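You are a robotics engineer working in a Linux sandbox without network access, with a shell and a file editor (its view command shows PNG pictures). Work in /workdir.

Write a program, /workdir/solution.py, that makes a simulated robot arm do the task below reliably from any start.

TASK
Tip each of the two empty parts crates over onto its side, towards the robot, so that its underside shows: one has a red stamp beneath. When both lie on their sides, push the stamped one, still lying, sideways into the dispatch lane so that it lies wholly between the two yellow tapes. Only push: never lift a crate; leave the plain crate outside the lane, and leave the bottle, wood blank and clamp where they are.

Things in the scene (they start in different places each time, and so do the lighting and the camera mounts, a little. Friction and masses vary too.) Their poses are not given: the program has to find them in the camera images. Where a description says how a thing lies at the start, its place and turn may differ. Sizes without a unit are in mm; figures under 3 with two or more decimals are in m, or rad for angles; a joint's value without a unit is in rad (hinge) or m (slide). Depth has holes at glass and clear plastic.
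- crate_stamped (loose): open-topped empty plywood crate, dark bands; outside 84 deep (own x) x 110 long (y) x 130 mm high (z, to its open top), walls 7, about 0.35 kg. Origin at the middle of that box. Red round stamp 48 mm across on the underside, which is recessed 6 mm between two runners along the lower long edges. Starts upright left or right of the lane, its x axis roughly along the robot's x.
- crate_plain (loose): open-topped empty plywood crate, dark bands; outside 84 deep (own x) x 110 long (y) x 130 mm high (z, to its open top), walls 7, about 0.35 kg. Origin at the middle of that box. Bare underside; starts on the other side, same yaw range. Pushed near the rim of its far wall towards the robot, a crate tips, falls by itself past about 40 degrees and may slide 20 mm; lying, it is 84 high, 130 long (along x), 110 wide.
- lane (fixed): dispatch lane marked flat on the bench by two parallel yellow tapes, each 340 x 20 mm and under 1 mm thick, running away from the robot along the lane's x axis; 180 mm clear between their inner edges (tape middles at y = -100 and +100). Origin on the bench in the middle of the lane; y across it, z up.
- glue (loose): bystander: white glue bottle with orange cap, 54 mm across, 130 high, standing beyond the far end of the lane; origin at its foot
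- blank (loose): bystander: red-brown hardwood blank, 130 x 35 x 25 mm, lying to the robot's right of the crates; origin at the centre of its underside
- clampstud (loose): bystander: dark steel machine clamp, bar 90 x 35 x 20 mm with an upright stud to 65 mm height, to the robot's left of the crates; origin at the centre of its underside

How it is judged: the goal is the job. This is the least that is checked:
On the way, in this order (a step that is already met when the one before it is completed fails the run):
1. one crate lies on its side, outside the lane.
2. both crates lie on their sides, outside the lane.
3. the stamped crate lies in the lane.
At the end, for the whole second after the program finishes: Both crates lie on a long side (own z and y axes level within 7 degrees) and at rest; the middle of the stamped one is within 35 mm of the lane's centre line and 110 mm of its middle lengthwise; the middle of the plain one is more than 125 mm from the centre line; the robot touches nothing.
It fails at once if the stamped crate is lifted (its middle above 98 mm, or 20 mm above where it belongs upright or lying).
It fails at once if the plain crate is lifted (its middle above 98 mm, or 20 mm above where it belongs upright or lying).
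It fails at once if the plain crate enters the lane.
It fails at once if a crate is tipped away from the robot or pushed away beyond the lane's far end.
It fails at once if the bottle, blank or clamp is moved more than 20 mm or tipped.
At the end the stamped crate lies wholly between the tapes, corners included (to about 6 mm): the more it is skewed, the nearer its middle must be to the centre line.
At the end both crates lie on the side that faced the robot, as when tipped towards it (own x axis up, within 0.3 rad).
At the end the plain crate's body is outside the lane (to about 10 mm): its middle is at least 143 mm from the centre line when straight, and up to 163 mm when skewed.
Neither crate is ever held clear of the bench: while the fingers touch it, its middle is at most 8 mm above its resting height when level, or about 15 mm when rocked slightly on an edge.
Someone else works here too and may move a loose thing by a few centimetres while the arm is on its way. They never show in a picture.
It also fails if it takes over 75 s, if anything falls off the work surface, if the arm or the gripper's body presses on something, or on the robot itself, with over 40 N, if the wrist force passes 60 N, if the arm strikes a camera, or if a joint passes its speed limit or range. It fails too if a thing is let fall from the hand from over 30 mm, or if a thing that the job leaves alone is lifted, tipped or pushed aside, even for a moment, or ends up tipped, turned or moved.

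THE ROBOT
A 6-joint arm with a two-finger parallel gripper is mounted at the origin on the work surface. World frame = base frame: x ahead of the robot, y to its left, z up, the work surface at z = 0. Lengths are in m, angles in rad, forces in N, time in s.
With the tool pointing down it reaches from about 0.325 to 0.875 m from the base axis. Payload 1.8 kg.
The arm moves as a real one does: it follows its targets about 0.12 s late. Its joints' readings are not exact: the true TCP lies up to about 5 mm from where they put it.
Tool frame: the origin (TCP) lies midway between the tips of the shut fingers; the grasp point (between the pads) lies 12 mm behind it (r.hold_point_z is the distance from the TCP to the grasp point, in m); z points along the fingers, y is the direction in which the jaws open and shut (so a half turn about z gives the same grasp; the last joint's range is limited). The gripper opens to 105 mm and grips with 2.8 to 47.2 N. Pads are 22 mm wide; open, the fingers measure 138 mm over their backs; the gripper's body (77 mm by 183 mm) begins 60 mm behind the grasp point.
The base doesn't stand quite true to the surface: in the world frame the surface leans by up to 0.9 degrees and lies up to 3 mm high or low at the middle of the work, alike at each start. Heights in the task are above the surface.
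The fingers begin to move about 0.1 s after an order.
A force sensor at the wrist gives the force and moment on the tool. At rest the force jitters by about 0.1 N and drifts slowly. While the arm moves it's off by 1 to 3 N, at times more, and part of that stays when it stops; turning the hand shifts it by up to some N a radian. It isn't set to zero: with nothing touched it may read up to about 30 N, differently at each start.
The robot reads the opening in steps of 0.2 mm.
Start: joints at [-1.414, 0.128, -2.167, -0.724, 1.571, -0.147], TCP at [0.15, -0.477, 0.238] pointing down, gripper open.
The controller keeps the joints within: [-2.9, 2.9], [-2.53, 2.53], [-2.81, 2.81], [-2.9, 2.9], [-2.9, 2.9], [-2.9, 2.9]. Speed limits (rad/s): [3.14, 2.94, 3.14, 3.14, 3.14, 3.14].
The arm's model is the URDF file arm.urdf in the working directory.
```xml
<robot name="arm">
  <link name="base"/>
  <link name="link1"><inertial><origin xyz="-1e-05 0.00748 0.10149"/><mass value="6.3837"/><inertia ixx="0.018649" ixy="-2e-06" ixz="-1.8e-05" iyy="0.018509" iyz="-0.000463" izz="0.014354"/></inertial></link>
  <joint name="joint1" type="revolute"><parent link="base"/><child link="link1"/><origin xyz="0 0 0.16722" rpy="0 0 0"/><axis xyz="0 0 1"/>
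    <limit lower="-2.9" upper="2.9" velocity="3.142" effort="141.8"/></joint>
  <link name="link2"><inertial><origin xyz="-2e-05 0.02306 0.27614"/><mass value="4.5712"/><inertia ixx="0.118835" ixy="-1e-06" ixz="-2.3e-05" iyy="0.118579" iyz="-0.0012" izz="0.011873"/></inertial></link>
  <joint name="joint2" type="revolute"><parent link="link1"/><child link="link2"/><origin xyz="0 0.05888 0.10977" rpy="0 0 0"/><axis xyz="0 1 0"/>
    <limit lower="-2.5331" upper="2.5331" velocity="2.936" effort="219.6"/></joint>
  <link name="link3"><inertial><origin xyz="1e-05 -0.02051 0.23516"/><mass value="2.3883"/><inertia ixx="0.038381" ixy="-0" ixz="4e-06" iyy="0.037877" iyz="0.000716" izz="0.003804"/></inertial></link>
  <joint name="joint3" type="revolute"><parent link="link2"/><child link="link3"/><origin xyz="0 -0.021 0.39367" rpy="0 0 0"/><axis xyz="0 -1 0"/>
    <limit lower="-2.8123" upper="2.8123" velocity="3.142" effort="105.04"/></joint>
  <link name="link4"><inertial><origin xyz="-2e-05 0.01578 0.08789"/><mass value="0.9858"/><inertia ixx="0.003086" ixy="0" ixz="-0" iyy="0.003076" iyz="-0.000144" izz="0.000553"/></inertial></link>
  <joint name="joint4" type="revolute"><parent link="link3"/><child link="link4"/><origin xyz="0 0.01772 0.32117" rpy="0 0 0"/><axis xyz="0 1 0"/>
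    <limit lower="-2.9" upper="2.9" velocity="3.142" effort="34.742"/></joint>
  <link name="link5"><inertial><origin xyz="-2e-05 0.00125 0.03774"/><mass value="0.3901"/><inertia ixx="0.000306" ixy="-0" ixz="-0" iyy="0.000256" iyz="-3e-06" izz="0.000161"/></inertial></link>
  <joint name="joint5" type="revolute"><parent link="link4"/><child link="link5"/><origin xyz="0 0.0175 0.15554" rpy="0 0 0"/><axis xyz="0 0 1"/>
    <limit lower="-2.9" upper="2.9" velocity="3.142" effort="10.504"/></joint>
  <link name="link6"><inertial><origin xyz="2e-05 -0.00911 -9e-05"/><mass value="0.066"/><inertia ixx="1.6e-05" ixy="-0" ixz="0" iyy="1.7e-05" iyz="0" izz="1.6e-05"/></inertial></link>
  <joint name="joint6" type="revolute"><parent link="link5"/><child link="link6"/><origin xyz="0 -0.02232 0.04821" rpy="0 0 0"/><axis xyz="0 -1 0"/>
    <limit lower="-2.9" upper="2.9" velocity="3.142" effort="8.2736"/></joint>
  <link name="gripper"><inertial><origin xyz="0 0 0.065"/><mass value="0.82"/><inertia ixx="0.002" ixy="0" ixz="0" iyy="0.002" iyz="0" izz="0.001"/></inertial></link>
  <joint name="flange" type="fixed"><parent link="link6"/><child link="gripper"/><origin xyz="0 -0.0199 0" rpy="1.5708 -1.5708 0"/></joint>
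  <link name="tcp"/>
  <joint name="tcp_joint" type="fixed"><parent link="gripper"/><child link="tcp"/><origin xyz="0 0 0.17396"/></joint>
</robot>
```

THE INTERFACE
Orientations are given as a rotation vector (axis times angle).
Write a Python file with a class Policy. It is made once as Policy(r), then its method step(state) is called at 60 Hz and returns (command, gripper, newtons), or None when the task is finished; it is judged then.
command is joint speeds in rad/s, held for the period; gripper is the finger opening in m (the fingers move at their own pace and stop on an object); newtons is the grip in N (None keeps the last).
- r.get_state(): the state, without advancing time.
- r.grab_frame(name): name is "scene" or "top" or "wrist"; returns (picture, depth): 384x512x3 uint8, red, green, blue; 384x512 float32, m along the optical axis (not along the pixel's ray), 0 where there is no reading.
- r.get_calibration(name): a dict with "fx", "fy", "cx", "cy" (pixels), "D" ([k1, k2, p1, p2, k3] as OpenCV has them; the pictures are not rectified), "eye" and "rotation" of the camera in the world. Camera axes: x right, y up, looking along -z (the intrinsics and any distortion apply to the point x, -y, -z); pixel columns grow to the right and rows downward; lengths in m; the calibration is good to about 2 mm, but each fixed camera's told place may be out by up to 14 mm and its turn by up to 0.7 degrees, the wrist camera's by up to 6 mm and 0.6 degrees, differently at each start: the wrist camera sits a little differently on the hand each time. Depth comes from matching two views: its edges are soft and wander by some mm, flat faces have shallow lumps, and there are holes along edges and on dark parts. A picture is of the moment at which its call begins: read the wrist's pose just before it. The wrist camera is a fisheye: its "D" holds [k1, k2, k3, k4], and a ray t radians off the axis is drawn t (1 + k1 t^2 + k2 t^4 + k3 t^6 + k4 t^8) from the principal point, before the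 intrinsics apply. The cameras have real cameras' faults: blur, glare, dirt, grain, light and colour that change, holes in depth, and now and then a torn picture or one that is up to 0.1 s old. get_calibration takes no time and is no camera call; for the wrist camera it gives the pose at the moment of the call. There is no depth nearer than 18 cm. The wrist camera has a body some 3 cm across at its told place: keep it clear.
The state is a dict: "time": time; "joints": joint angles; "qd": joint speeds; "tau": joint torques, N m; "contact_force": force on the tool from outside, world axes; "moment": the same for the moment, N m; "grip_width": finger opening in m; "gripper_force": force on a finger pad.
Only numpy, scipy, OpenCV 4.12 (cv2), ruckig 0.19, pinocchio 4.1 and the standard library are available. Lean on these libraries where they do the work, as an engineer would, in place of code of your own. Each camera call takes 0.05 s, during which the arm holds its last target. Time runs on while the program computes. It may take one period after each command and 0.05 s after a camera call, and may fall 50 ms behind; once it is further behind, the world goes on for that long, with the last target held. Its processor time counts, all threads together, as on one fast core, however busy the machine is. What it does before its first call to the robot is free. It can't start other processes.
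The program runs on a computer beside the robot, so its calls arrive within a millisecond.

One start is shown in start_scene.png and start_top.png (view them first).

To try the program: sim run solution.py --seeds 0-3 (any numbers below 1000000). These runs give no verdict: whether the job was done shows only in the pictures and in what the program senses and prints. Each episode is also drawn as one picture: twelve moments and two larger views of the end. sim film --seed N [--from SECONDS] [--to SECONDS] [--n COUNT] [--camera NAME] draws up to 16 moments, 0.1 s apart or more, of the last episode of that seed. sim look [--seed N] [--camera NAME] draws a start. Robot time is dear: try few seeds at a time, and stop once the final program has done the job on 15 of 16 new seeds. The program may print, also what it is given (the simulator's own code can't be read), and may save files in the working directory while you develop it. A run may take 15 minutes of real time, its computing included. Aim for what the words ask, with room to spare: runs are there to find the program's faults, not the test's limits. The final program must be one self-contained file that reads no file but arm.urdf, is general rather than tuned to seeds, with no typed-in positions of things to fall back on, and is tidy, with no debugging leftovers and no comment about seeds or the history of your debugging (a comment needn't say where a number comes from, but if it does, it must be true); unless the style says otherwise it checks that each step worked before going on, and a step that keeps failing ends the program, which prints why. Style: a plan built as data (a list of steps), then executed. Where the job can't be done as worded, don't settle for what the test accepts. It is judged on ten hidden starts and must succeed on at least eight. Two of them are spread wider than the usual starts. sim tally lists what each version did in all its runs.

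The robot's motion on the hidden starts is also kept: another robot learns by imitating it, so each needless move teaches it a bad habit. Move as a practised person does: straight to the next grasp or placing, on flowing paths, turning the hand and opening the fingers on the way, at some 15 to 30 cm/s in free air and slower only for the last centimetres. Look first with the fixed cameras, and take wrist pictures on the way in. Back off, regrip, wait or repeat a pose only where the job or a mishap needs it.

View /workdir/start_scene.png

View /workdir/start_top.png

```bash
cd /workdir; ls -la; cat arm.urdf | head -50; sim --help; nproc; python3 -c "import matplotlib; print(matplotlib.__version__)"
```

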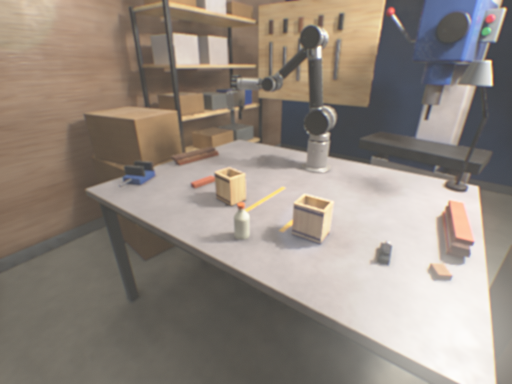

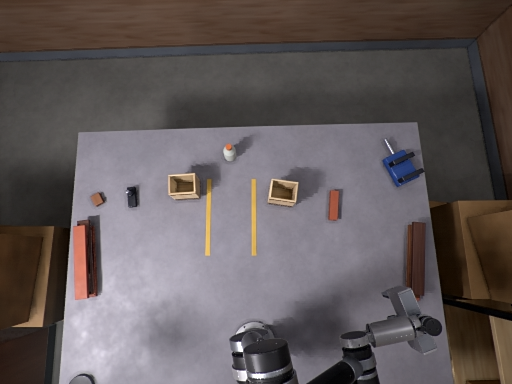

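```text
total 436
drwxr-xr-x  3 agent agent   4096 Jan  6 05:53 .
drwxr-xr-x 23 root  root    4096 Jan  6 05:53 ..
-rw-r--r--  1 agent agent   3051 Jan  1  1970 arm.urdf
drwxr-xr-x  2 agent agent   4096 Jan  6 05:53 pics
-rw-r--r--  1 agent agent 211348 Jan  1  1970 start_scene.png
-rw-r--r--  1 agent agent 214383 Jan  1  1970 start_top.png
<robot name="arm">
  <link name="base"/>
  <link name="link1"><inertial><origin xyz="-1e-05 0.00748 0.10149"/><mass value="6.3837"/><inertia ixx="0.018649" ixy="-2e-06" ixz="-1.8e-05" iyy="0.018509" iyz="-0.000463" izz="0.014354"/></inertial></link>
  <joint name="joint1" type="revolute"><parent link="base"/><child link="link1"/><origin xyz="0 0 0.16722" rpy="0 0 0"/><axis xyz="0 0 1"/>
    <limit lower="-2.9" upper="2.9" velocity="3.142" effort="141.8"/></joint>
  <link name="link2"><inertial><origin xyz="-2e-05 0.02306 0.27614"/><mass value="4.5712"/><inertia ixx="0.118835" ixy="-1e-06" ixz="-2.3e-05" iyy="0.118579" iyz="-0.0012" izz="0.011873"/></inertial></link>
  <joint name="joint2" type="revolute"><parent link="link1"/><child link="link2"/><origin xyz="0 0.05888 0.10977" rpy="0 0 0"/><axis xyz="0 1 0"/>
    <limit lower="-2.5331" upper="2.5331" velocity="2.936" effort="219.6"/></joint>
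  <link name="link3"><inertial><origin xyz="1e-05 -0.02051 0.23516"/><mass value="2.3883"/><inertia ixx="0.038381" ixy="-0" ixz="4e-06" iyy="0.037877" iyz="0.000716" izz="0.003804"/></inertial></link>
  <joint name="joint3" type="revolute"><parent link="link2"/><child link="link3"/><origin xyz="0 -0.021 0.39367" rpy="0 0 0"/><axis xyz="0 -1 0"/>
    <limit lower="-2.8123" upper="2.8123" velocity="3.142" effort="105.04"/></joint>
  <link name="link4"><inertial><origin xyz="-2e-05 0.01578 0.08789"/><mass value="0.9858"/><inertia ixx="0.003086" ixy="0" ixz="-0" iyy="0.003076" iyz="-0.000144" izz="0.000553"/></inertial></link>
  <joint name="joint4" type="revolute"><parent link="link3"/><child link="link4"/><origin xyz="0 0.01772 0.32117" rpy="0 0 0"/><axis xyz="0 1 0"/>
    <limit lower="-2.9" upper="2.9" velocity="3.142" effort="34.742"/></joint>
  <link name="link5"><inertial><origin xyz="-2e-05 0.00125 0.03774"/><mass value="0.3901"/><inertia ixx="0.000306" ixy="-0" ixz="-0" iyy="0.000256" iyz="-3e-06" izz="0.000161"/></inertial></link>
  <joint name="joint5" type="revolute"><parent link="link4"/><child link="link5"/><origin xyz="0 0.0175 0.15554" rpy="0 0 0"/><axis xyz="0 0 1"/>
    <limit lower="-2.9" upper="2.9" velocity="3.142" effort="10.504"/></joint>
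  <link name="link6"><inertial><origin xyz="2e-05 -0.00911 -9e-05"/><mass value="0.066"/><inertia ixx="1.6e-05" ixy="-0" ixz="0" iyy="1.7e-05" iyz="0" izz="1.6e-05"/></inertial></link>
  <joint name="joint6" type="revolute"><parent link="link5"/><child link="link6"/><origin xyz="0 -0.02232 0.04821" rpy="0 0 0"/><axis xyz="0 -1 0"/>
    <limit lower="-2.9" upper="2.9" velocity="3.142" effort="8.2736"/></joint>
  <link name="gripper"><inertial><origin xyz="0 0 0.065"/><mass value="0.82"/><inertia ixx="0.002" ixy="0" ixz="0" iyy="0.002" iyz="0" izz="0.001"/></inertial></link>
  <joint name="flange" type="fixed"><parent link="link6"/><child link="gripper"/><origin xyz="0 -0.0199 0" rpy="1.5708 -1.5708 0"/></joint>
  <link name="tcp"/>
  <joint name="tcp_joint" type="fixed"><parent link="gripper"/><child link="tcp"/><origin xyz="0 0 0.17396"/></joint>
</robot>usage: sim [-h] {run,look,film,tally} ...

positional arguments:
  {run,look,film,tally}

options:
  -h, --help            show this help message and exit
4
Traceback (most recent call last):
  File "<string>", line 1, in <module>
    import matplotlib; print(matplotlib.__version__)
    ^^^^^^^^^^^^^^^^^
ModuleNotFoundError: No module named 'matplotlib'
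```

```bash
cd /workdir; for c in run look film tally; do sim $c --help; done; ls pics; sim tally
```

```bash
cd /workdir; cat > kin.py <<'E'
import pinocchio as pin, numpy as np
np.set_printoptions(precision=3,suppress=True)
m=pin.buildModelFromUrdf('arm.urdf');d=m.createData();f=m.getFrameId('tcp')
q=np.array([-1.414, 0.128, -2.167, -0.724, 1.571, -0.147])
pin.framesForwardKinematics(m,d,q);print(d.oMf[f]);
for i in range(7):print(d.oMi[i].translation)
E
python3 kin.py
```

```text
usage: sim run [-h] [--seeds SEEDS] [--film] program

positional arguments:
  program

options:
  -h, --help     show this help message and exit
  --seeds SEEDS
  --film
usage: sim look [-h] [--seed SEED] [--camera CAMERA]

options:
  -h, --help       show this help message and exit
  --seed SEED
  --camera CAMERA
usage: sim film [-h] [--seed SEED] [--from START] [--to STOP] [--n N]
                [--camera CAMERA]

options:
  -h, --help       show this help message and exit
  --seed SEED
  --from START
  --to STOP
  --n N
  --camera CAMERA
usage: sim tally [-h] [program]

positional arguments:
  program

options:
  -h, --help  show this help message and exit
no runs yet
```

```text
  R =
    0.299141    -0.954209  0.000172875
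   -0.954209    -0.299141  0.000234078
-0.000171645 -0.000234981           -1
  p =  0.149469 -0.477035   0.23843

[0. 0. 0.]
[0.    0.    0.167]
[0.058 0.009 0.277]
[ 0.045 -0.044  0.667]
[ 0.1   -0.279  0.455]
[ 0.142 -0.429  0.455]
[ 0.149 -0.477  0.432]
```

```bash
cd /workdir; mkdir -p data; cat > grab.py <<'E'
import numpy as np, pickle, hashlib
class Policy:
    def __init__(s,r): s.r=r
    def step(s,st):
        r=s.r; out={'state':st}
        for n in ['top','scene','wrist']:
            out[n]=[(r.grab_frame(n),r.get_calibration(n)) for _ in range(2)]
        h=hashlib.md5(np.asarray(out['top'][0][1]['eye']).tobytes()).hexdigest()[:6]
        print(h,st,r.hold_point_z,[ (n,out[n][0][1]) for n in ['top','scene','wrist']])
        pickle.dump(out,open(f'/workdir/data/g_{h}.pkl','wb'))
        return None
E
sim run grab.py --seeds 0-5; ls data pics
```

```text
seed 0: ran (1.6 s)
  peaks (forces smoothed over 0.04 s; joint_speed as a share of its limit): {'wrist_N': 0.01, 'joint_speed': 0.0}
  printed:
    97f292 {'time': 0.0, 'joints': array([-1.41370887,  0.12879618, -2.16787366, -0.72373714,  1.57080269,
           -0.14673289]), 'qd': array([ 0.00176449, -0.00094355, -0.00336355, -0.00215068, -0.00240176,
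            0.00010086]), 'tau': array([-9.28387282e-02, -2.53945337e+01,  1.27597660e+01, -3.30990462e+00,
           -8.01970755e-03,  6.36579970e-03]), 'contact_force': array([  3.48236649,   6.46432323, -10.81314668]), 'moment': array([ 0.21789713, -0.0145774 ,  0.06218894]), 'gripper_force': 0.0, 'grip_width': 0.105336} 0.0115 [('top', {'fx': 314.92800000000005, 'fy': 314.112, 'cx': 248.756, 'cy': 193.3, 'D': array([-0.05142,  0.05377, -0.00019,  0.00067, -0.01749]), 'eye': array([ 0.3551494 , -0.00603164,  1.39478527]), 'rotation': array([ 0.15552127, -0.14644663, -1.56084398])}), ('scene', {'fx': 265.8285714285714, 'fy': 265.8285714285714, 'cx': 259.6142857142857, 'cy': 192.64285714285714, 'D': array([-0.0238,  0.    ,  0.    ,  0.    ,  0.    ]), 'eye': array([1.42749993, 0.57318048, 0.56162498]), 'rotation': array([0.63459658, 1.18463225, 1.92447499])}), ('wrist', {'fx': 335.44000000000005, 'fy': 335.20000000000005, 'cx': 255.5, 'cy': 191.5, 'D': array([-0.012,  0.   ,  0.   ,  0.   ]), 'eye': array([ 0.1615341 , -0.55344131,  0.39222373]), 'rotation': array([-0.06176882,  0.40887971, -2.8106357 ])})]
seed 1: ran (1.6 s)
  peaks (forces smoothed over 0.04 s; joint_speed as a share of its limit): {'wrist_N': 0.01, 'joint_speed': 0.0}
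  printed:
    dd03d9 {'time': 0.0, 'joints': array([-1.41369341,  0.12881035, -2.16789522, -0.72375253,  1.57080706,
           -0.14669201]), 'qd': array([-0.00020768,  0.00044669, -0.00294292, -0.00108244,  0.00308616,
            0.00258928]), 'tau': array([-8.93516768e-02, -2.54156199e+01,  1.27677246e+01, -3.30751659e+00,
            9.74953064e-03,  1.49081221e-02]), 'contact_force': array([ 0.89943715, -6.32574867, -2.79271726]), 'moment': array([0.02141877, 0.00115022, 0.01509479]), 'gripper_force': 0.0, 'grip_width': 0.105336} 0.0115 [('top', {'fx': 314.92800000000005, 'fy': 314.112, 'cx': 248.756, 'cy': 193.3, 'D': array([-0.05142,  0.05377, -0.00019,  0.00067, -0.01749]), 'eye': array([0.34469649, 0.01780675, 1.37042467]), 'rotation': array([ 0.14727153, -0.16355953, -1.5496914 ])}), ('scene', {'fx': 265.8285714285714, 'fy': 265.8285714285714, 'cx': 259.6142857142857, 'cy': 192.64285714285714, 'D': array([-0.0238,  0.    ,  0.    ,  0.    ,  0.    ]), 'eye': array([1.41513572, 0.59630723, 0.55449482]), 'rotation': array([0.57580028, 1.1925968 , 1.94493736])}), ('wrist', {'fx': 335.44000000000005, 'fy': 335.20000000000005, 'cx': 255.5, 'cy': 191.5, 'D': array([-0.012,  0.   ,  0.   ,  0.   ]), 'eye': array([ 0.16152921, -0.55344198,  0.39221548]), 'rotation': array([-0.06176882,  0.40887971, -2.8106357 ])})]
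seed 2: ran (1.6 s)
  peaks (forces smoothed over 0.04 s; joint_speed as a share of its limit): {'wrist_N': 0.01, 'joint_speed': 0.0}
  printed:
    779264 {'time': 0.0, 'joints': array([-1.41367261,  0.12881087, -2.16788528, -0.72373858,  1.57079024,
           -0.14667961]), 'qd': array([-5.63320630e-04, -1.33390250e-03,  1.30600621e-03,  6.52351717e-05,
            1.70427297e-03, -1.99617001e-03]), 'tau': array([-9.27809616e-02, -2.54297942e+01,  1.27591376e+01, -3.31022518e+00,
           -6.56061472e-03, -1.16494150e-02]), 'contact_force': array([-0.26241296, -2.27638975, -9.32296101]), 'moment': array([ 0.04849386, -0.14076693,  0.03400434]), 'gripper_force': 0.0, 'grip_width': 0.105336} 0.0115 [('top', {'fx': 314.92800000000005, 'fy': 314.112, 'cx': 248.756, 'cy': 193.3, 'D': array([-0.05142,  0.05377, -0.00019,  0.00067, -0.01749]), 'eye': array([ 0.34949476, -0.01473673,  1.38043505]), 'rotation': array([ 0.18175293, -0.12791432, -1.5672669 ])}), ('scene', {'fx': 265.8285714285714, 'fy': 265.8285714285714, 'cx': 259.6142857142857, 'cy': 192.64285714285714, 'D': array([-0.0238,  0.    ,  0.    ,  0.    ,  0.    ]), 'eye': array([1.39750218, 0.60594236, 0.54830981]), 'rotation': array([0.62802073, 1.20787206, 1.95703202])}), ('wrist', {'fx': 335.44000000000005, 'fy': 335.20000000000005, 'cx': 255.5, 'cy': 191.5, 'D': array([-0.012,  0.   ,  0.   ,  0.   ]), 'eye': array([ 0.16152032, -0.55345668,  0.39220899]), 'rotation': array([-0.06176882,  0.40887971, -2.8106357 ])})]
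seed 3: ran (1.6 s)
  peaks (forces smoothed over 0.04 s; joint_speed as a share of its limit): {'wrist_N': 0.01, 'joint_speed': 0.0}
  printed:
    266c4f {'time': 0.0, 'joints': array([-1.4136876 ,  0.12880809, -2.16790071, -0.72374034,  1.57082786,
           -0.14670015]), 'qd': array([-0.00103299,  0.00136888, -0.00019546,  0.00063294, -0.00058718,
           -0.00132644]), 'tau': array([-1.06239561e-01, -2.54536086e+01,  1.27555149e+01, -3.29218477e+00,
            1.02746354e-03, -2.37228955e-03]), 'contact_force': array([3.10078992, 0.10149946, 0.51217824]), 'moment': array([-0.00836668, -0.03914803,  0.02982042]), 'gripper_force': 0.0, 'grip_width': 0.105336} 0.0115 [('top', {'fx': 314.92800000000005, 'fy': 314.112, 'cx': 248.756, 'cy': 193.3, 'D': array([-0.05142,  0.05377, -0.00019,  0.00067, -0.01749]), 'eye': array([ 0.37736436, -0.01793639,  1.41173268]), 'rotation': array([ 0.12754441, -0.11976025, -1.55248451])}), ('scene', {'fx': 265.8285714285714, 'fy': 265.8285714285714, 'cx': 259.6142857142857, 'cy': 192.64285714285714, 'D': array([-0.0238,  0.    ,  0.    ,  0.    ,  0.    ]), 'eye': array([1.41710814, 0.60753142, 0.54964516]), 'rotation': array([0.60544973, 1.24075693, 1.93513406])}), ('wrist', {'fx': 335.44000000000005, 'fy': 335.20000000000005, 'cx': 255.5, 'cy': 191.5, 'D': array([-0.012,  0.   ,  0.   ,  0.   ]), 'eye': array([ 0.16152947, -0.55344526,  0.3922181 ]), 'rotation': array([-0.06176882,  0.40887971, -2.8106357 ])})]
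seed 4: ran (1.6 s)
  peaks (forces smoothed over 0.04 s; joint_speed as a share of its limit): {'wrist_N': 0.01, 'joint_speed': 0.0}
  printed:
    86b7cf {'time': 0.0, 'joints': array([-1.41368977,  0.128811  , -2.16788964, -0.72372795,  1.57081028,
           -0.14670121]), 'qd': array([ 2.66713020e-05,  6.19283878e-04, -1.31875700e-03, -2.23674477e-03,
           -1.34008664e-03,  7.79247641e-04]), 'tau': array([-9.55852915e-02, -2.54422707e+01,  1.27554429e+01, -3.30384838e+00,
           -2.09413474e-02, -8.86574718e-03]), 'contact_force': array([-7.84641545, -0.75993262, -2.31383017]), 'moment': array([-0.03779432,  0.21575121,  0.06841963]), 'gripper_force': 0.0, 'grip_width': 0.105336} 0.0115 [('top', {'fx': 314.92800000000005, 'fy': 314.112, 'cx': 248.756, 'cy': 193.3, 'D': array([-0.05142,  0.05377, -0.00019,  0.00067, -0.01749]), 'eye': array([ 0.36295892, -0.01264836,  1.39059709]), 'rotation': array([ 0.15934153, -0.14476141, -1.59871576])}), ('scene', {'fx': 265.8285714285714, 'fy': 265.8285714285714, 'cx': 259.6142857142857, 'cy': 192.64285714285714, 'D': array([-0.0238,  0.    ,  0.    ,  0.    ,  0.    ]), 'eye': array([1.43974916, 0.5957494 , 0.55078884]), 'rotation': array([0.66367718, 1.23862426, 1.91194343])}), ('wrist', {'fx': 335.44000000000005, 'fy': 335.20000000000005, 'cx': 255.5, 'cy': 191.5, 'D': array([-0.012,  0.   ,  0.   ,  0.   ]), 'eye': array([ 0.16153039, -0.55343768,  0.39221478]), 'rotation': array([-0.06176882,  0.40887971, -2.8106357 ])})]
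seed 5: ran (1.6 s)
  peaks (forces smoothed over 0.04 s; joint_speed as a share of its limit): {'wrist_N': 0.01, 'joint_speed': 0.0}
  printed:
    720e8b {'time': 0.0, 'joints': array([-1.41368643,  0.12879461, -2.16789366, -0.72376391,  1.57081322,
           -0.14672063]), 'qd': array([ 1.11331354e-03,  2.95379724e-03, -1.89795384e-03, -3.50917199e-03,
            8.55172722e-04,  5.60153941e-05]), 'tau': array([-9.39947271e-02, -2.54717424e+01,  1.27393367e+01, -3.29643688e+00,
           -2.52571930e-02,  7.42004447e-03]), 'contact_force': array([ 1.38407564, -7.56870805, -1.51432673]), 'moment': array([-0.5222837 , -0.05076845, -0.23116211]), 'gripper_force': 0.0, 'grip_width': 0.105336} 0.0115 [('top', {'fx': 314.92800000000005, 'fy': 314.112, 'cx': 248.756, 'cy': 193.3, 'D': array([-0.05142,  0.05377, -0.00019,  0.00067, -0.01749]), 'eye': array([ 0.35258842, -0.00592831,  1.40063685]), 'rotation': array([ 0.14679545, -0.14689776, -1.57813503])}), ('scene', {'fx': 265.8285714285714, 'fy': 265.8285714285714, 'cx': 259.6142857142857, 'cy': 192.64285714285714, 'D': array([-0.0238,  0.    ,  0.    ,  0.    ,  0.    ]), 'eye': array([1.44351302, 0.59946433, 0.55508191]), 'rotation': array([0.61910551, 1.24099072, 1.92688354])}), ('wrist', {'fx': 335.44000000000005, 'fy': 335.20000000000005, 'cx': 255.5, 'cy': 191.5, 'D': array([-0.012,  0.   ,  0.   ,  0.   ]), 'eye': array([ 0.1615232 , -0.5534565 ,  0.39221408]), 'rotation': array([-0.06176882,  0.40887971, -2.8106357 ])})]
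6 run
data:
g_266c4f.pkl
g_720e8b.pkl
g_779264.pkl
g_86b7cf.pkl
g_97f292.pkl
g_dd03d9.pkl

pics:
```

```bash
cd /workdir; cat > viz.py <<'E'
import numpy as np,pickle,cv2,glob
from scipy.spatial.transform import Rotation as Ro
np.set_printoptions(precision=4,suppress=True)
H=['97f292','dd03d9','779264','266c4f','86b7cf','720e8b']
def cloud(dep,c,fish=False):
    v,u=np.mgrid[:384,:512];p=np.stack([u,v],-1).reshape(-1,1,2).astype(np.float64)
    K=np.array([[c['fx'],0,c['cx']],[0,c['fy'],c['cy']],[0,0,1]])
    n=(cv2.fisheye.undistortPoints(p,K,c['D']) if fish else cv2.undistortPoints(p,K,c['D'])).reshape(384,512,2)
    P=np.stack([n[...,0],-n[...,1],-np.ones((384,512))],-1)*dep[...,None]
    return P@Ro.from_rotvec(c['rotation']).as_matrix().T+c['eye']
if __name__=='__main__':
  rows=[];rows2=[]
  for h in H:
    o=pickle.load(open(f'data/g_{h}.pkl','rb'))
    (im,dep),c=o['top'][0]
    P=cloud(dep,c)
    z=cv2.applyColorMap(np.clip((P[...,2]+.03)/.18*255,0,255).astype(np.uint8),cv2.COLORMAP_TURBO);z[dep==0]=0
    cr=lambda a:cv2.resize(a[120:280,110:370],None,fx=2.5,fy=2.5,interpolation=cv2.INTER_NEAREST)
    rows.append(np.hstack([cr(im[...,::-1]),cr(z)]))
    (im,dep),c=o['scene'][0]
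    P=cloud(dep,c)
    z=cv2.applyColorMap(np.clip((P[...,2]+.03)/.18*255,0,255).astype(np.uint8),cv2.COLORMAP_TURBO);z[dep==0]=0
    cr=lambda a:cv2.resize(a[140:300,160:420],None,fx=2.5,fy=2.5,interpolation=cv2.INTER_NEAREST)
    rows2.append(np.hstack([cr(im[...,::-1]),cr(z)]))
  cv2.imwrite('a.png',np.vstack(rows[:3]));cv2.imwrite('a2.png',np.vstack(rows[3:]));cv2.imwrite('b.png',np.vstack(rows2[:3]))
  (im,dep),c=o['wrist'][0]
  cv2.imwrite('w.png',np.hstack([im[...,::-1],cv2.applyColorMap(np.clip(dep/.6*255,0,255).astype(np.uint8),cv2.COLORMAP_TURBO)]))
  import pinocchio as pin
  m=pin.buildModelFromUrdf('arm.urdf');d=m.createData();f=m.getFrameId('tcp')
  pin.framesForwardKinematics(m,d,o['state']['joints']);T=d.oMf[f]
  print(T.rotation.T@(c['eye']-T.translation));print(T.rotation.T@Ro.from_rotvec(c['rotation']).as_matrix())
E
python3 viz.py; ls run
```

View /workdir/a.png

View /workdir/a2.png

View /workdir/b.png

View /workdir/w.png

```text
[ 0.0767  0.0115 -0.1548]
[[-0.      0.9592  0.2828]
 [ 1.     -0.      0.0002]
 [ 0.0002  0.2828 -0.9592]]
ls: cannot access 'run': No such file or directory
```

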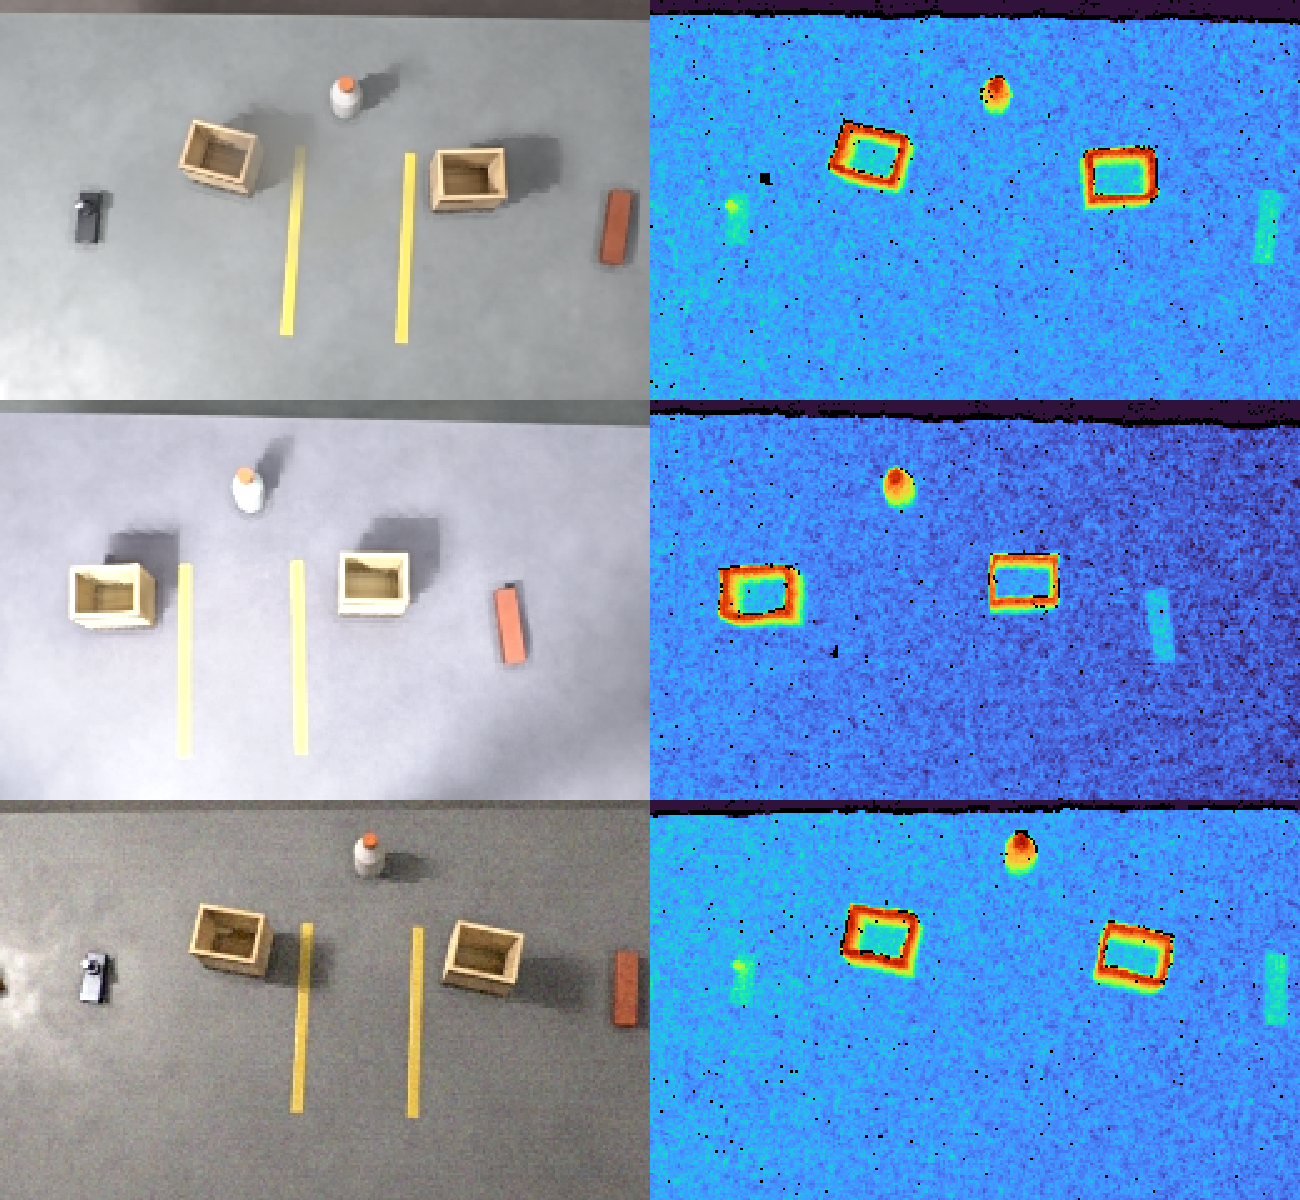

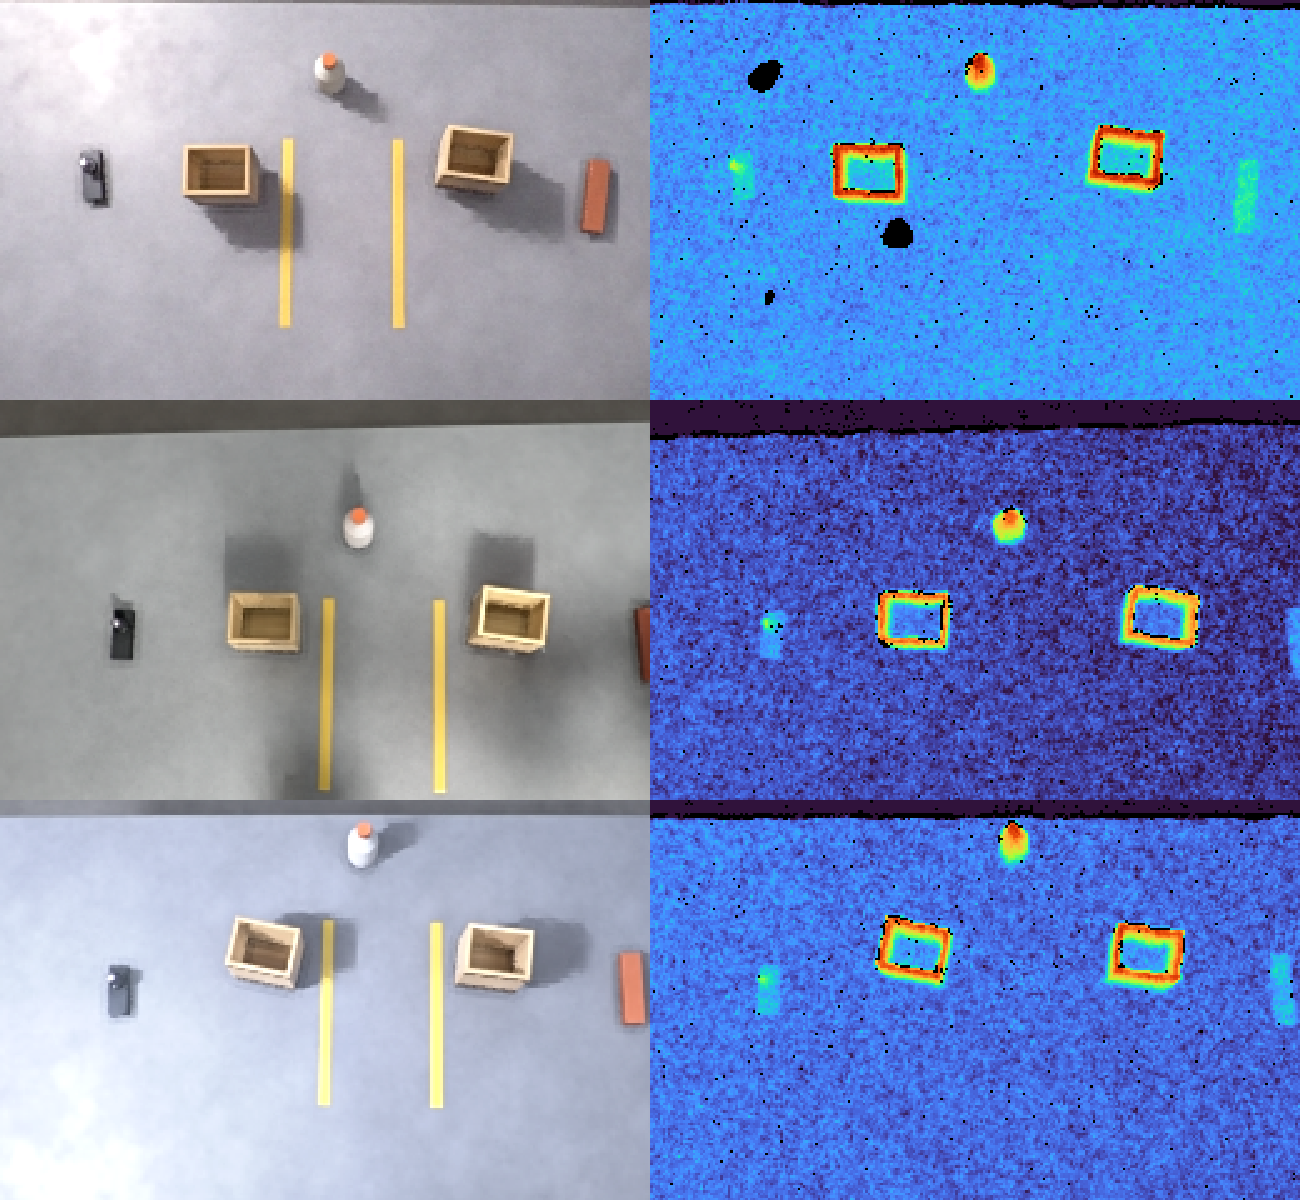

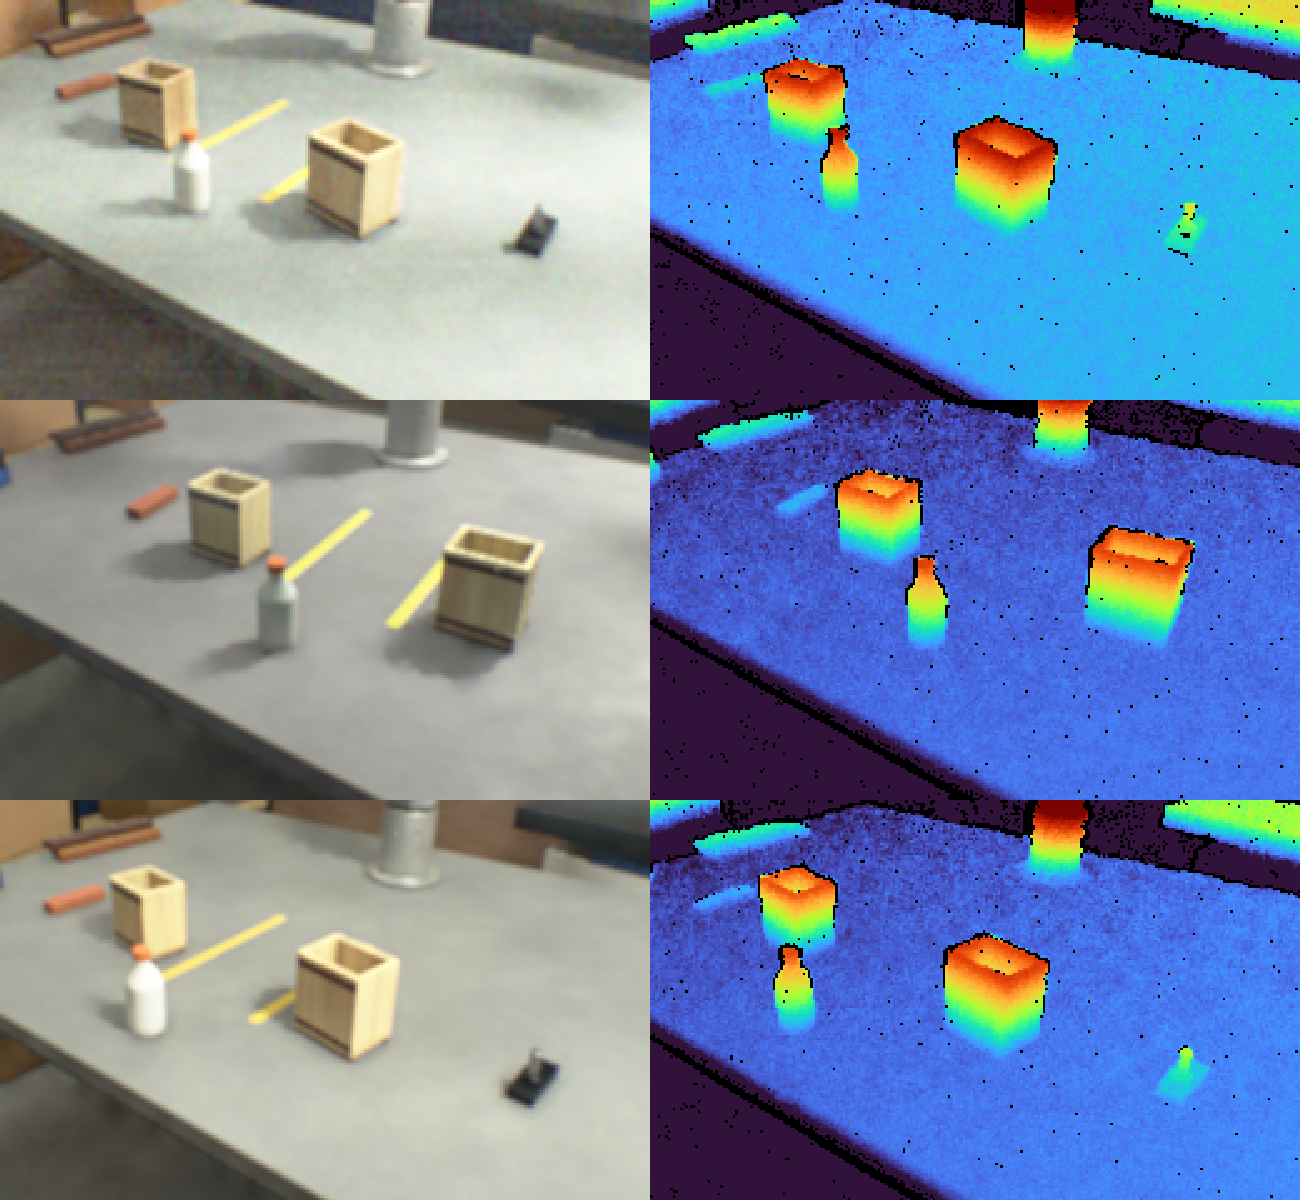

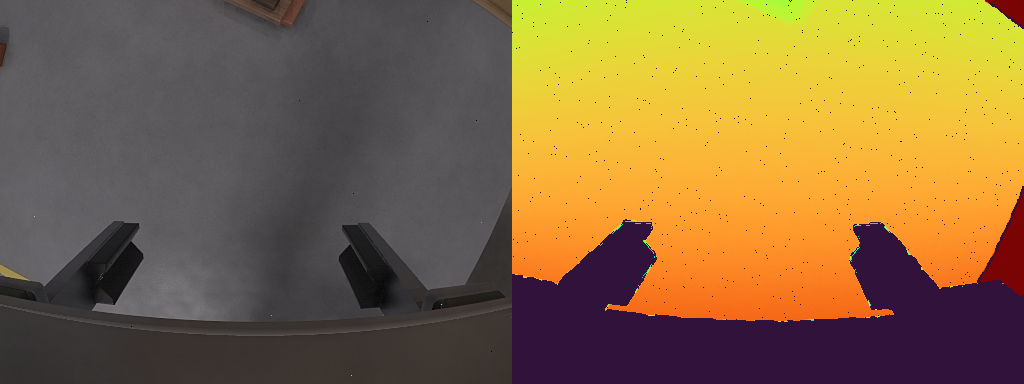

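```bash
cd /workdir; cat > p1.py <<'E'
from viz import *
for h in H:
    o=pickle.load(open(f'data/g_{h}.pkl','rb'))
    for cam in ['top','scene']:
        (im,dep),c=o[cam][0]
        P=cloud(dep,c)
        m=(dep>0)&(P[...,0]>.25)&(P[...,0]<.9)&(abs(P[...,1])<.55)
        Q=P[m&(abs(P[...,2])<.04)]
        for t in [.02,.01,.008]:
            A=np.c_[Q[:,0]-.55,Q[:,1],np.ones(len(Q))];k=np.linalg.lstsq(A,Q[:,2],rcond=None)[0];r=Q[:,2]-A@k;Q=Q[abs(r)<t]
        h_=P[...,2]-(k[0]*(P[...,0]-.55)+k[1]*P[...,1]+k[2])
        print(h,cam,'plane',k,r.std().round(4))
        n,l,st,_=cv2.connectedComponentsWithStats((m&(h_>.016)).astype(np.uint8))
        for i in range(1,n):
            if st[i,4]<40: continue
            mm=(l==i); top=np.percentile(h_[mm],95); p=P[mm&(h_>top-.025)][:,:2].astype(np.float32)
            (x,y),(a,b),an=cv2.minAreaRect(p)
            print('   ',np.array([x,y,a,b,(an+45)%90-45,top]))
        if cam=='top':
            f=im.astype(float);yel=(np.minimum(f[...,0],f[...,1])-f[...,2])
            t=m&(abs(h_)<.012)&(yel>35)
            n,l,st,_=cv2.connectedComponentsWithStats(t.astype(np.uint8))
            for i in range(1,n):
                if st[i,4]<60: continue
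                (x,y),(a,b),an=cv2.minAreaRect(P[l==i][:,:2].astype(np.float32));print('    tape',np.array([x,y,a,b,(an+45)%90-45]),f[l==i].mean(0))
E
python3 p1.py
```

```text
97f292 top plane [-0.0009  0.006   0.0064] 0.0046
    [0.7717 0.0083 0.0363 0.0213 0.3935 0.1253]
    [  0.6561   0.2193   0.1154   0.0879 -14.612    0.125 ]
    [ 0.6219 -0.2031  0.0892  0.1154  3.6473  0.1274]
    [0.5562 0.4659 0.0621 0.0274 4.7773 0.0516]
    [  0.5483  -0.471    0.0366   0.1307 -13.2663   0.0315]
    tape [ 0.5152 -0.1005  0.0245  0.3422 -3.2178] [236.2273 223.6531 130.3349]
    tape [ 0.5076  0.1004  0.0245  0.3035 -2.9484] [237.1205 227.7922 144.4819]
97f292 scene plane [-0.003   0.0146  0.0069] 0.0025
    [  0.6405  -0.1346   0.3932   0.133  -25.0163   0.1256]
    [  0.6385   0.2162   0.1255   0.1146 -15.0948   0.1277]
    [ 0.5571  0.4611  0.0415  0.0148 18.9939  0.0585]
dd03d9 top plane [ 0.0014  0.0161 -0.0053] 0.0046
    [  0.7752   0.1812   0.0229   0.0366 -12.6104   0.1289]
    [ 0.6073 -0.0358  0.083   0.1093  2.341   0.126 ]
    [0.5787 0.3993 0.0905 0.1224 6.6334 0.1254]
    [ 0.551  -0.2789  0.1292  0.04    5.015   0.0339]
    tape [0.4896 0.2903 0.3305 0.0256 2.1221] [253.6503 253.3137 197.8399]
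    tape [0.4959 0.0904 0.3364 0.0228 2.4516] [254.8616 254.7655 197.5763]
dd03d9 scene plane [ 0.0052  0.0107 -0.0113] 0.0025
    [ 0.6049 -0.0614  0.1426  0.1302  3.3934  0.1268]
    [ 0.5692 -0.2996  0.1337  0.0516  7.1087  0.0291]
    [0.5796 0.3784 0.1335 0.113  4.9535 0.1271]
    [ 0.7845  0.1564  0.0578  0.023  36.8359  0.1237]
779264 top plane [0.0063 0.0092 0.0053] 0.0046
    [  0.8463  -0.0087   0.0297   0.0232 -37.6856   0.1268]
    [  0.6864   0.2269   0.1117   0.0911 -12.6      0.1271]
    [  0.6549  -0.1972   0.1122   0.0943 -13.7994   0.1254]
    [ 0.6105 -0.4543  0.0426  0.1267 -5.7338  0.0351]
    [ 0.6392  0.482   0.0526  0.0314 10.3004  0.0518]
    tape [ 0.5673  0.1141  0.0252  0.3429 -2.6034] [202.6742 174.0351  94.3233]
    tape [ 0.5596 -0.0863  0.0249  0.3445 -2.5531] [215.1221 183.8099  97.561 ]
779264 scene plane [ 0.0015  0.0154 -0.009 ] 0.0025
    [  0.6296  -0.2111   0.1727   0.0996 -17.3616   0.1279]
    [ 0.5979 -0.4463  0.0444  0.1422 -4.6127  0.0274]
    [  0.656    0.2297   0.1241   0.12   -10.58     0.1275]
    [ 0.8267 -0.0071  0.0452  0.0241 44.5391  0.1233]
    [0.6238 0.4876 0.0381 0.0129 7.1055 0.0606]
266c4f top plane [-0.     -0.0032  0.0058] 0.0047
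    [ 0.7927  0.0246  0.0359  0.0223 15.6875  0.1273]
    [ 0.6362 -0.2262  0.1146  0.0917 -8.2129  0.1265]
    [0.6024 0.2103 0.0873 0.1157 0.6872 0.1265]
    [  0.6212   0.4567   0.0265   0.02   -25.1036   0.0534]
    [ 0.5831 -0.4503  0.0406  0.1318 -7.2971  0.0324]
    tape [0.516  0.0991 0.3401 0.0206 0.4739] [219.9144 189.8287 113.0275]
    tape [ 0.5189 -0.1012  0.3402  0.0193  0.2993] [242.25   209.5966 123.5312]
266c4f scene plane [ 0.0052  0.002  -0.0039] 0.0025
    [ 0.6317 -0.2225  0.1437  0.1116 -7.7073  0.1244]
    [  0.6035  -0.4371   0.0522   0.1159 -16.2331   0.0279]
    [0.5923 0.2155 0.1268 0.1215 5.6593 0.1268]
    [ 0.7965  0.0358  0.0427  0.0227 34.5217  0.1255]
    [ 0.6045  0.461   0.0652  0.0159 10.5781  0.0576]
86b7cf top plane [ 0.0005  0.0082 -0.0164] 0.0046
    [  0.73    -0.0282   0.0271   0.0287 -15.81     0.1278]
    [  0.554   -0.278    0.1192   0.0917 -13.8114   0.1246]
    [ 0.5628  0.1398  0.1138  0.0869 -1.3841  0.1255]
    [ 0.5093 -0.5323  0.0351  0.1253 -0.1548  0.0344]
    [ 0.5599  0.3977  0.0644  0.0273 19.8521  0.0529]
    tape [ 0.4448  0.0405  0.0234  0.338  -2.8439] [189.4164 161.6393  83.8408]
    tape [ 0.4346 -0.1603  0.0235  0.3391 -2.7839] [231.0217 205.599  118.2271]
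    tape [ 0.5663  0.1432  0.0773  0.0403 -0.8401] [123.3284  97.8358  58.7761]
86b7cf scene plane [-0.005   0.0037  0.0148] 0.0024
    [ 0.5476 -0.2766  0.1413  0.1231 -9.3613  0.1256]
    [ 0.5204 -0.5322  0.0335  0.1342 -0.096   0.0256]
    [ 0.556   0.1314  0.1251  0.1146 -3.1986  0.1269]
    [  0.7339  -0.0294   0.0484   0.0284 -39.392    0.12  ]
    [ 0.5642  0.3925  0.0447  0.0181 17.3853  0.0548]
720e8b top plane [ 0.0032  0.0054 -0.0065] 0.0047
    [ 0.8672 -0.0383  0.0297  0.02   41.1952  0.127 ]
    [  0.6627   0.1352   0.1093   0.0909 -11.4683   0.1242]
    [ 0.6498 -0.2621  0.1158  0.0934 -9.9961  0.1277]
    [ 0.6005 -0.5178  0.1305  0.0413  2.2596  0.0323]
    [0.6113 0.4056 0.0831 0.0323 1.9095 0.0452]
    tape [ 0.5709  0.0327  0.0199  0.3356 -1.5737] [237.9349 231.3779 158.6026]
    tape [ 0.5652 -0.1663  0.0208  0.338  -1.9512] [253.4178 249.3092 163.1253]
720e8b scene plane [-0.0002  0.0006  0.0089] 0.0025
    [ 0.6499 -0.2684  0.1338  0.112  -6.886   0.127 ]
    [ 0.6173 -0.5238  0.0466  0.1408 -1.8892  0.0279]
    [  0.65     0.1191   0.1466   0.1257 -10.068    0.1276]
    [  0.874   -0.0436   0.0573   0.0207 -44.6261   0.1203]
    [ 0.6194  0.4015  0.0147  0.0331 -6.4653  0.0551]
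```

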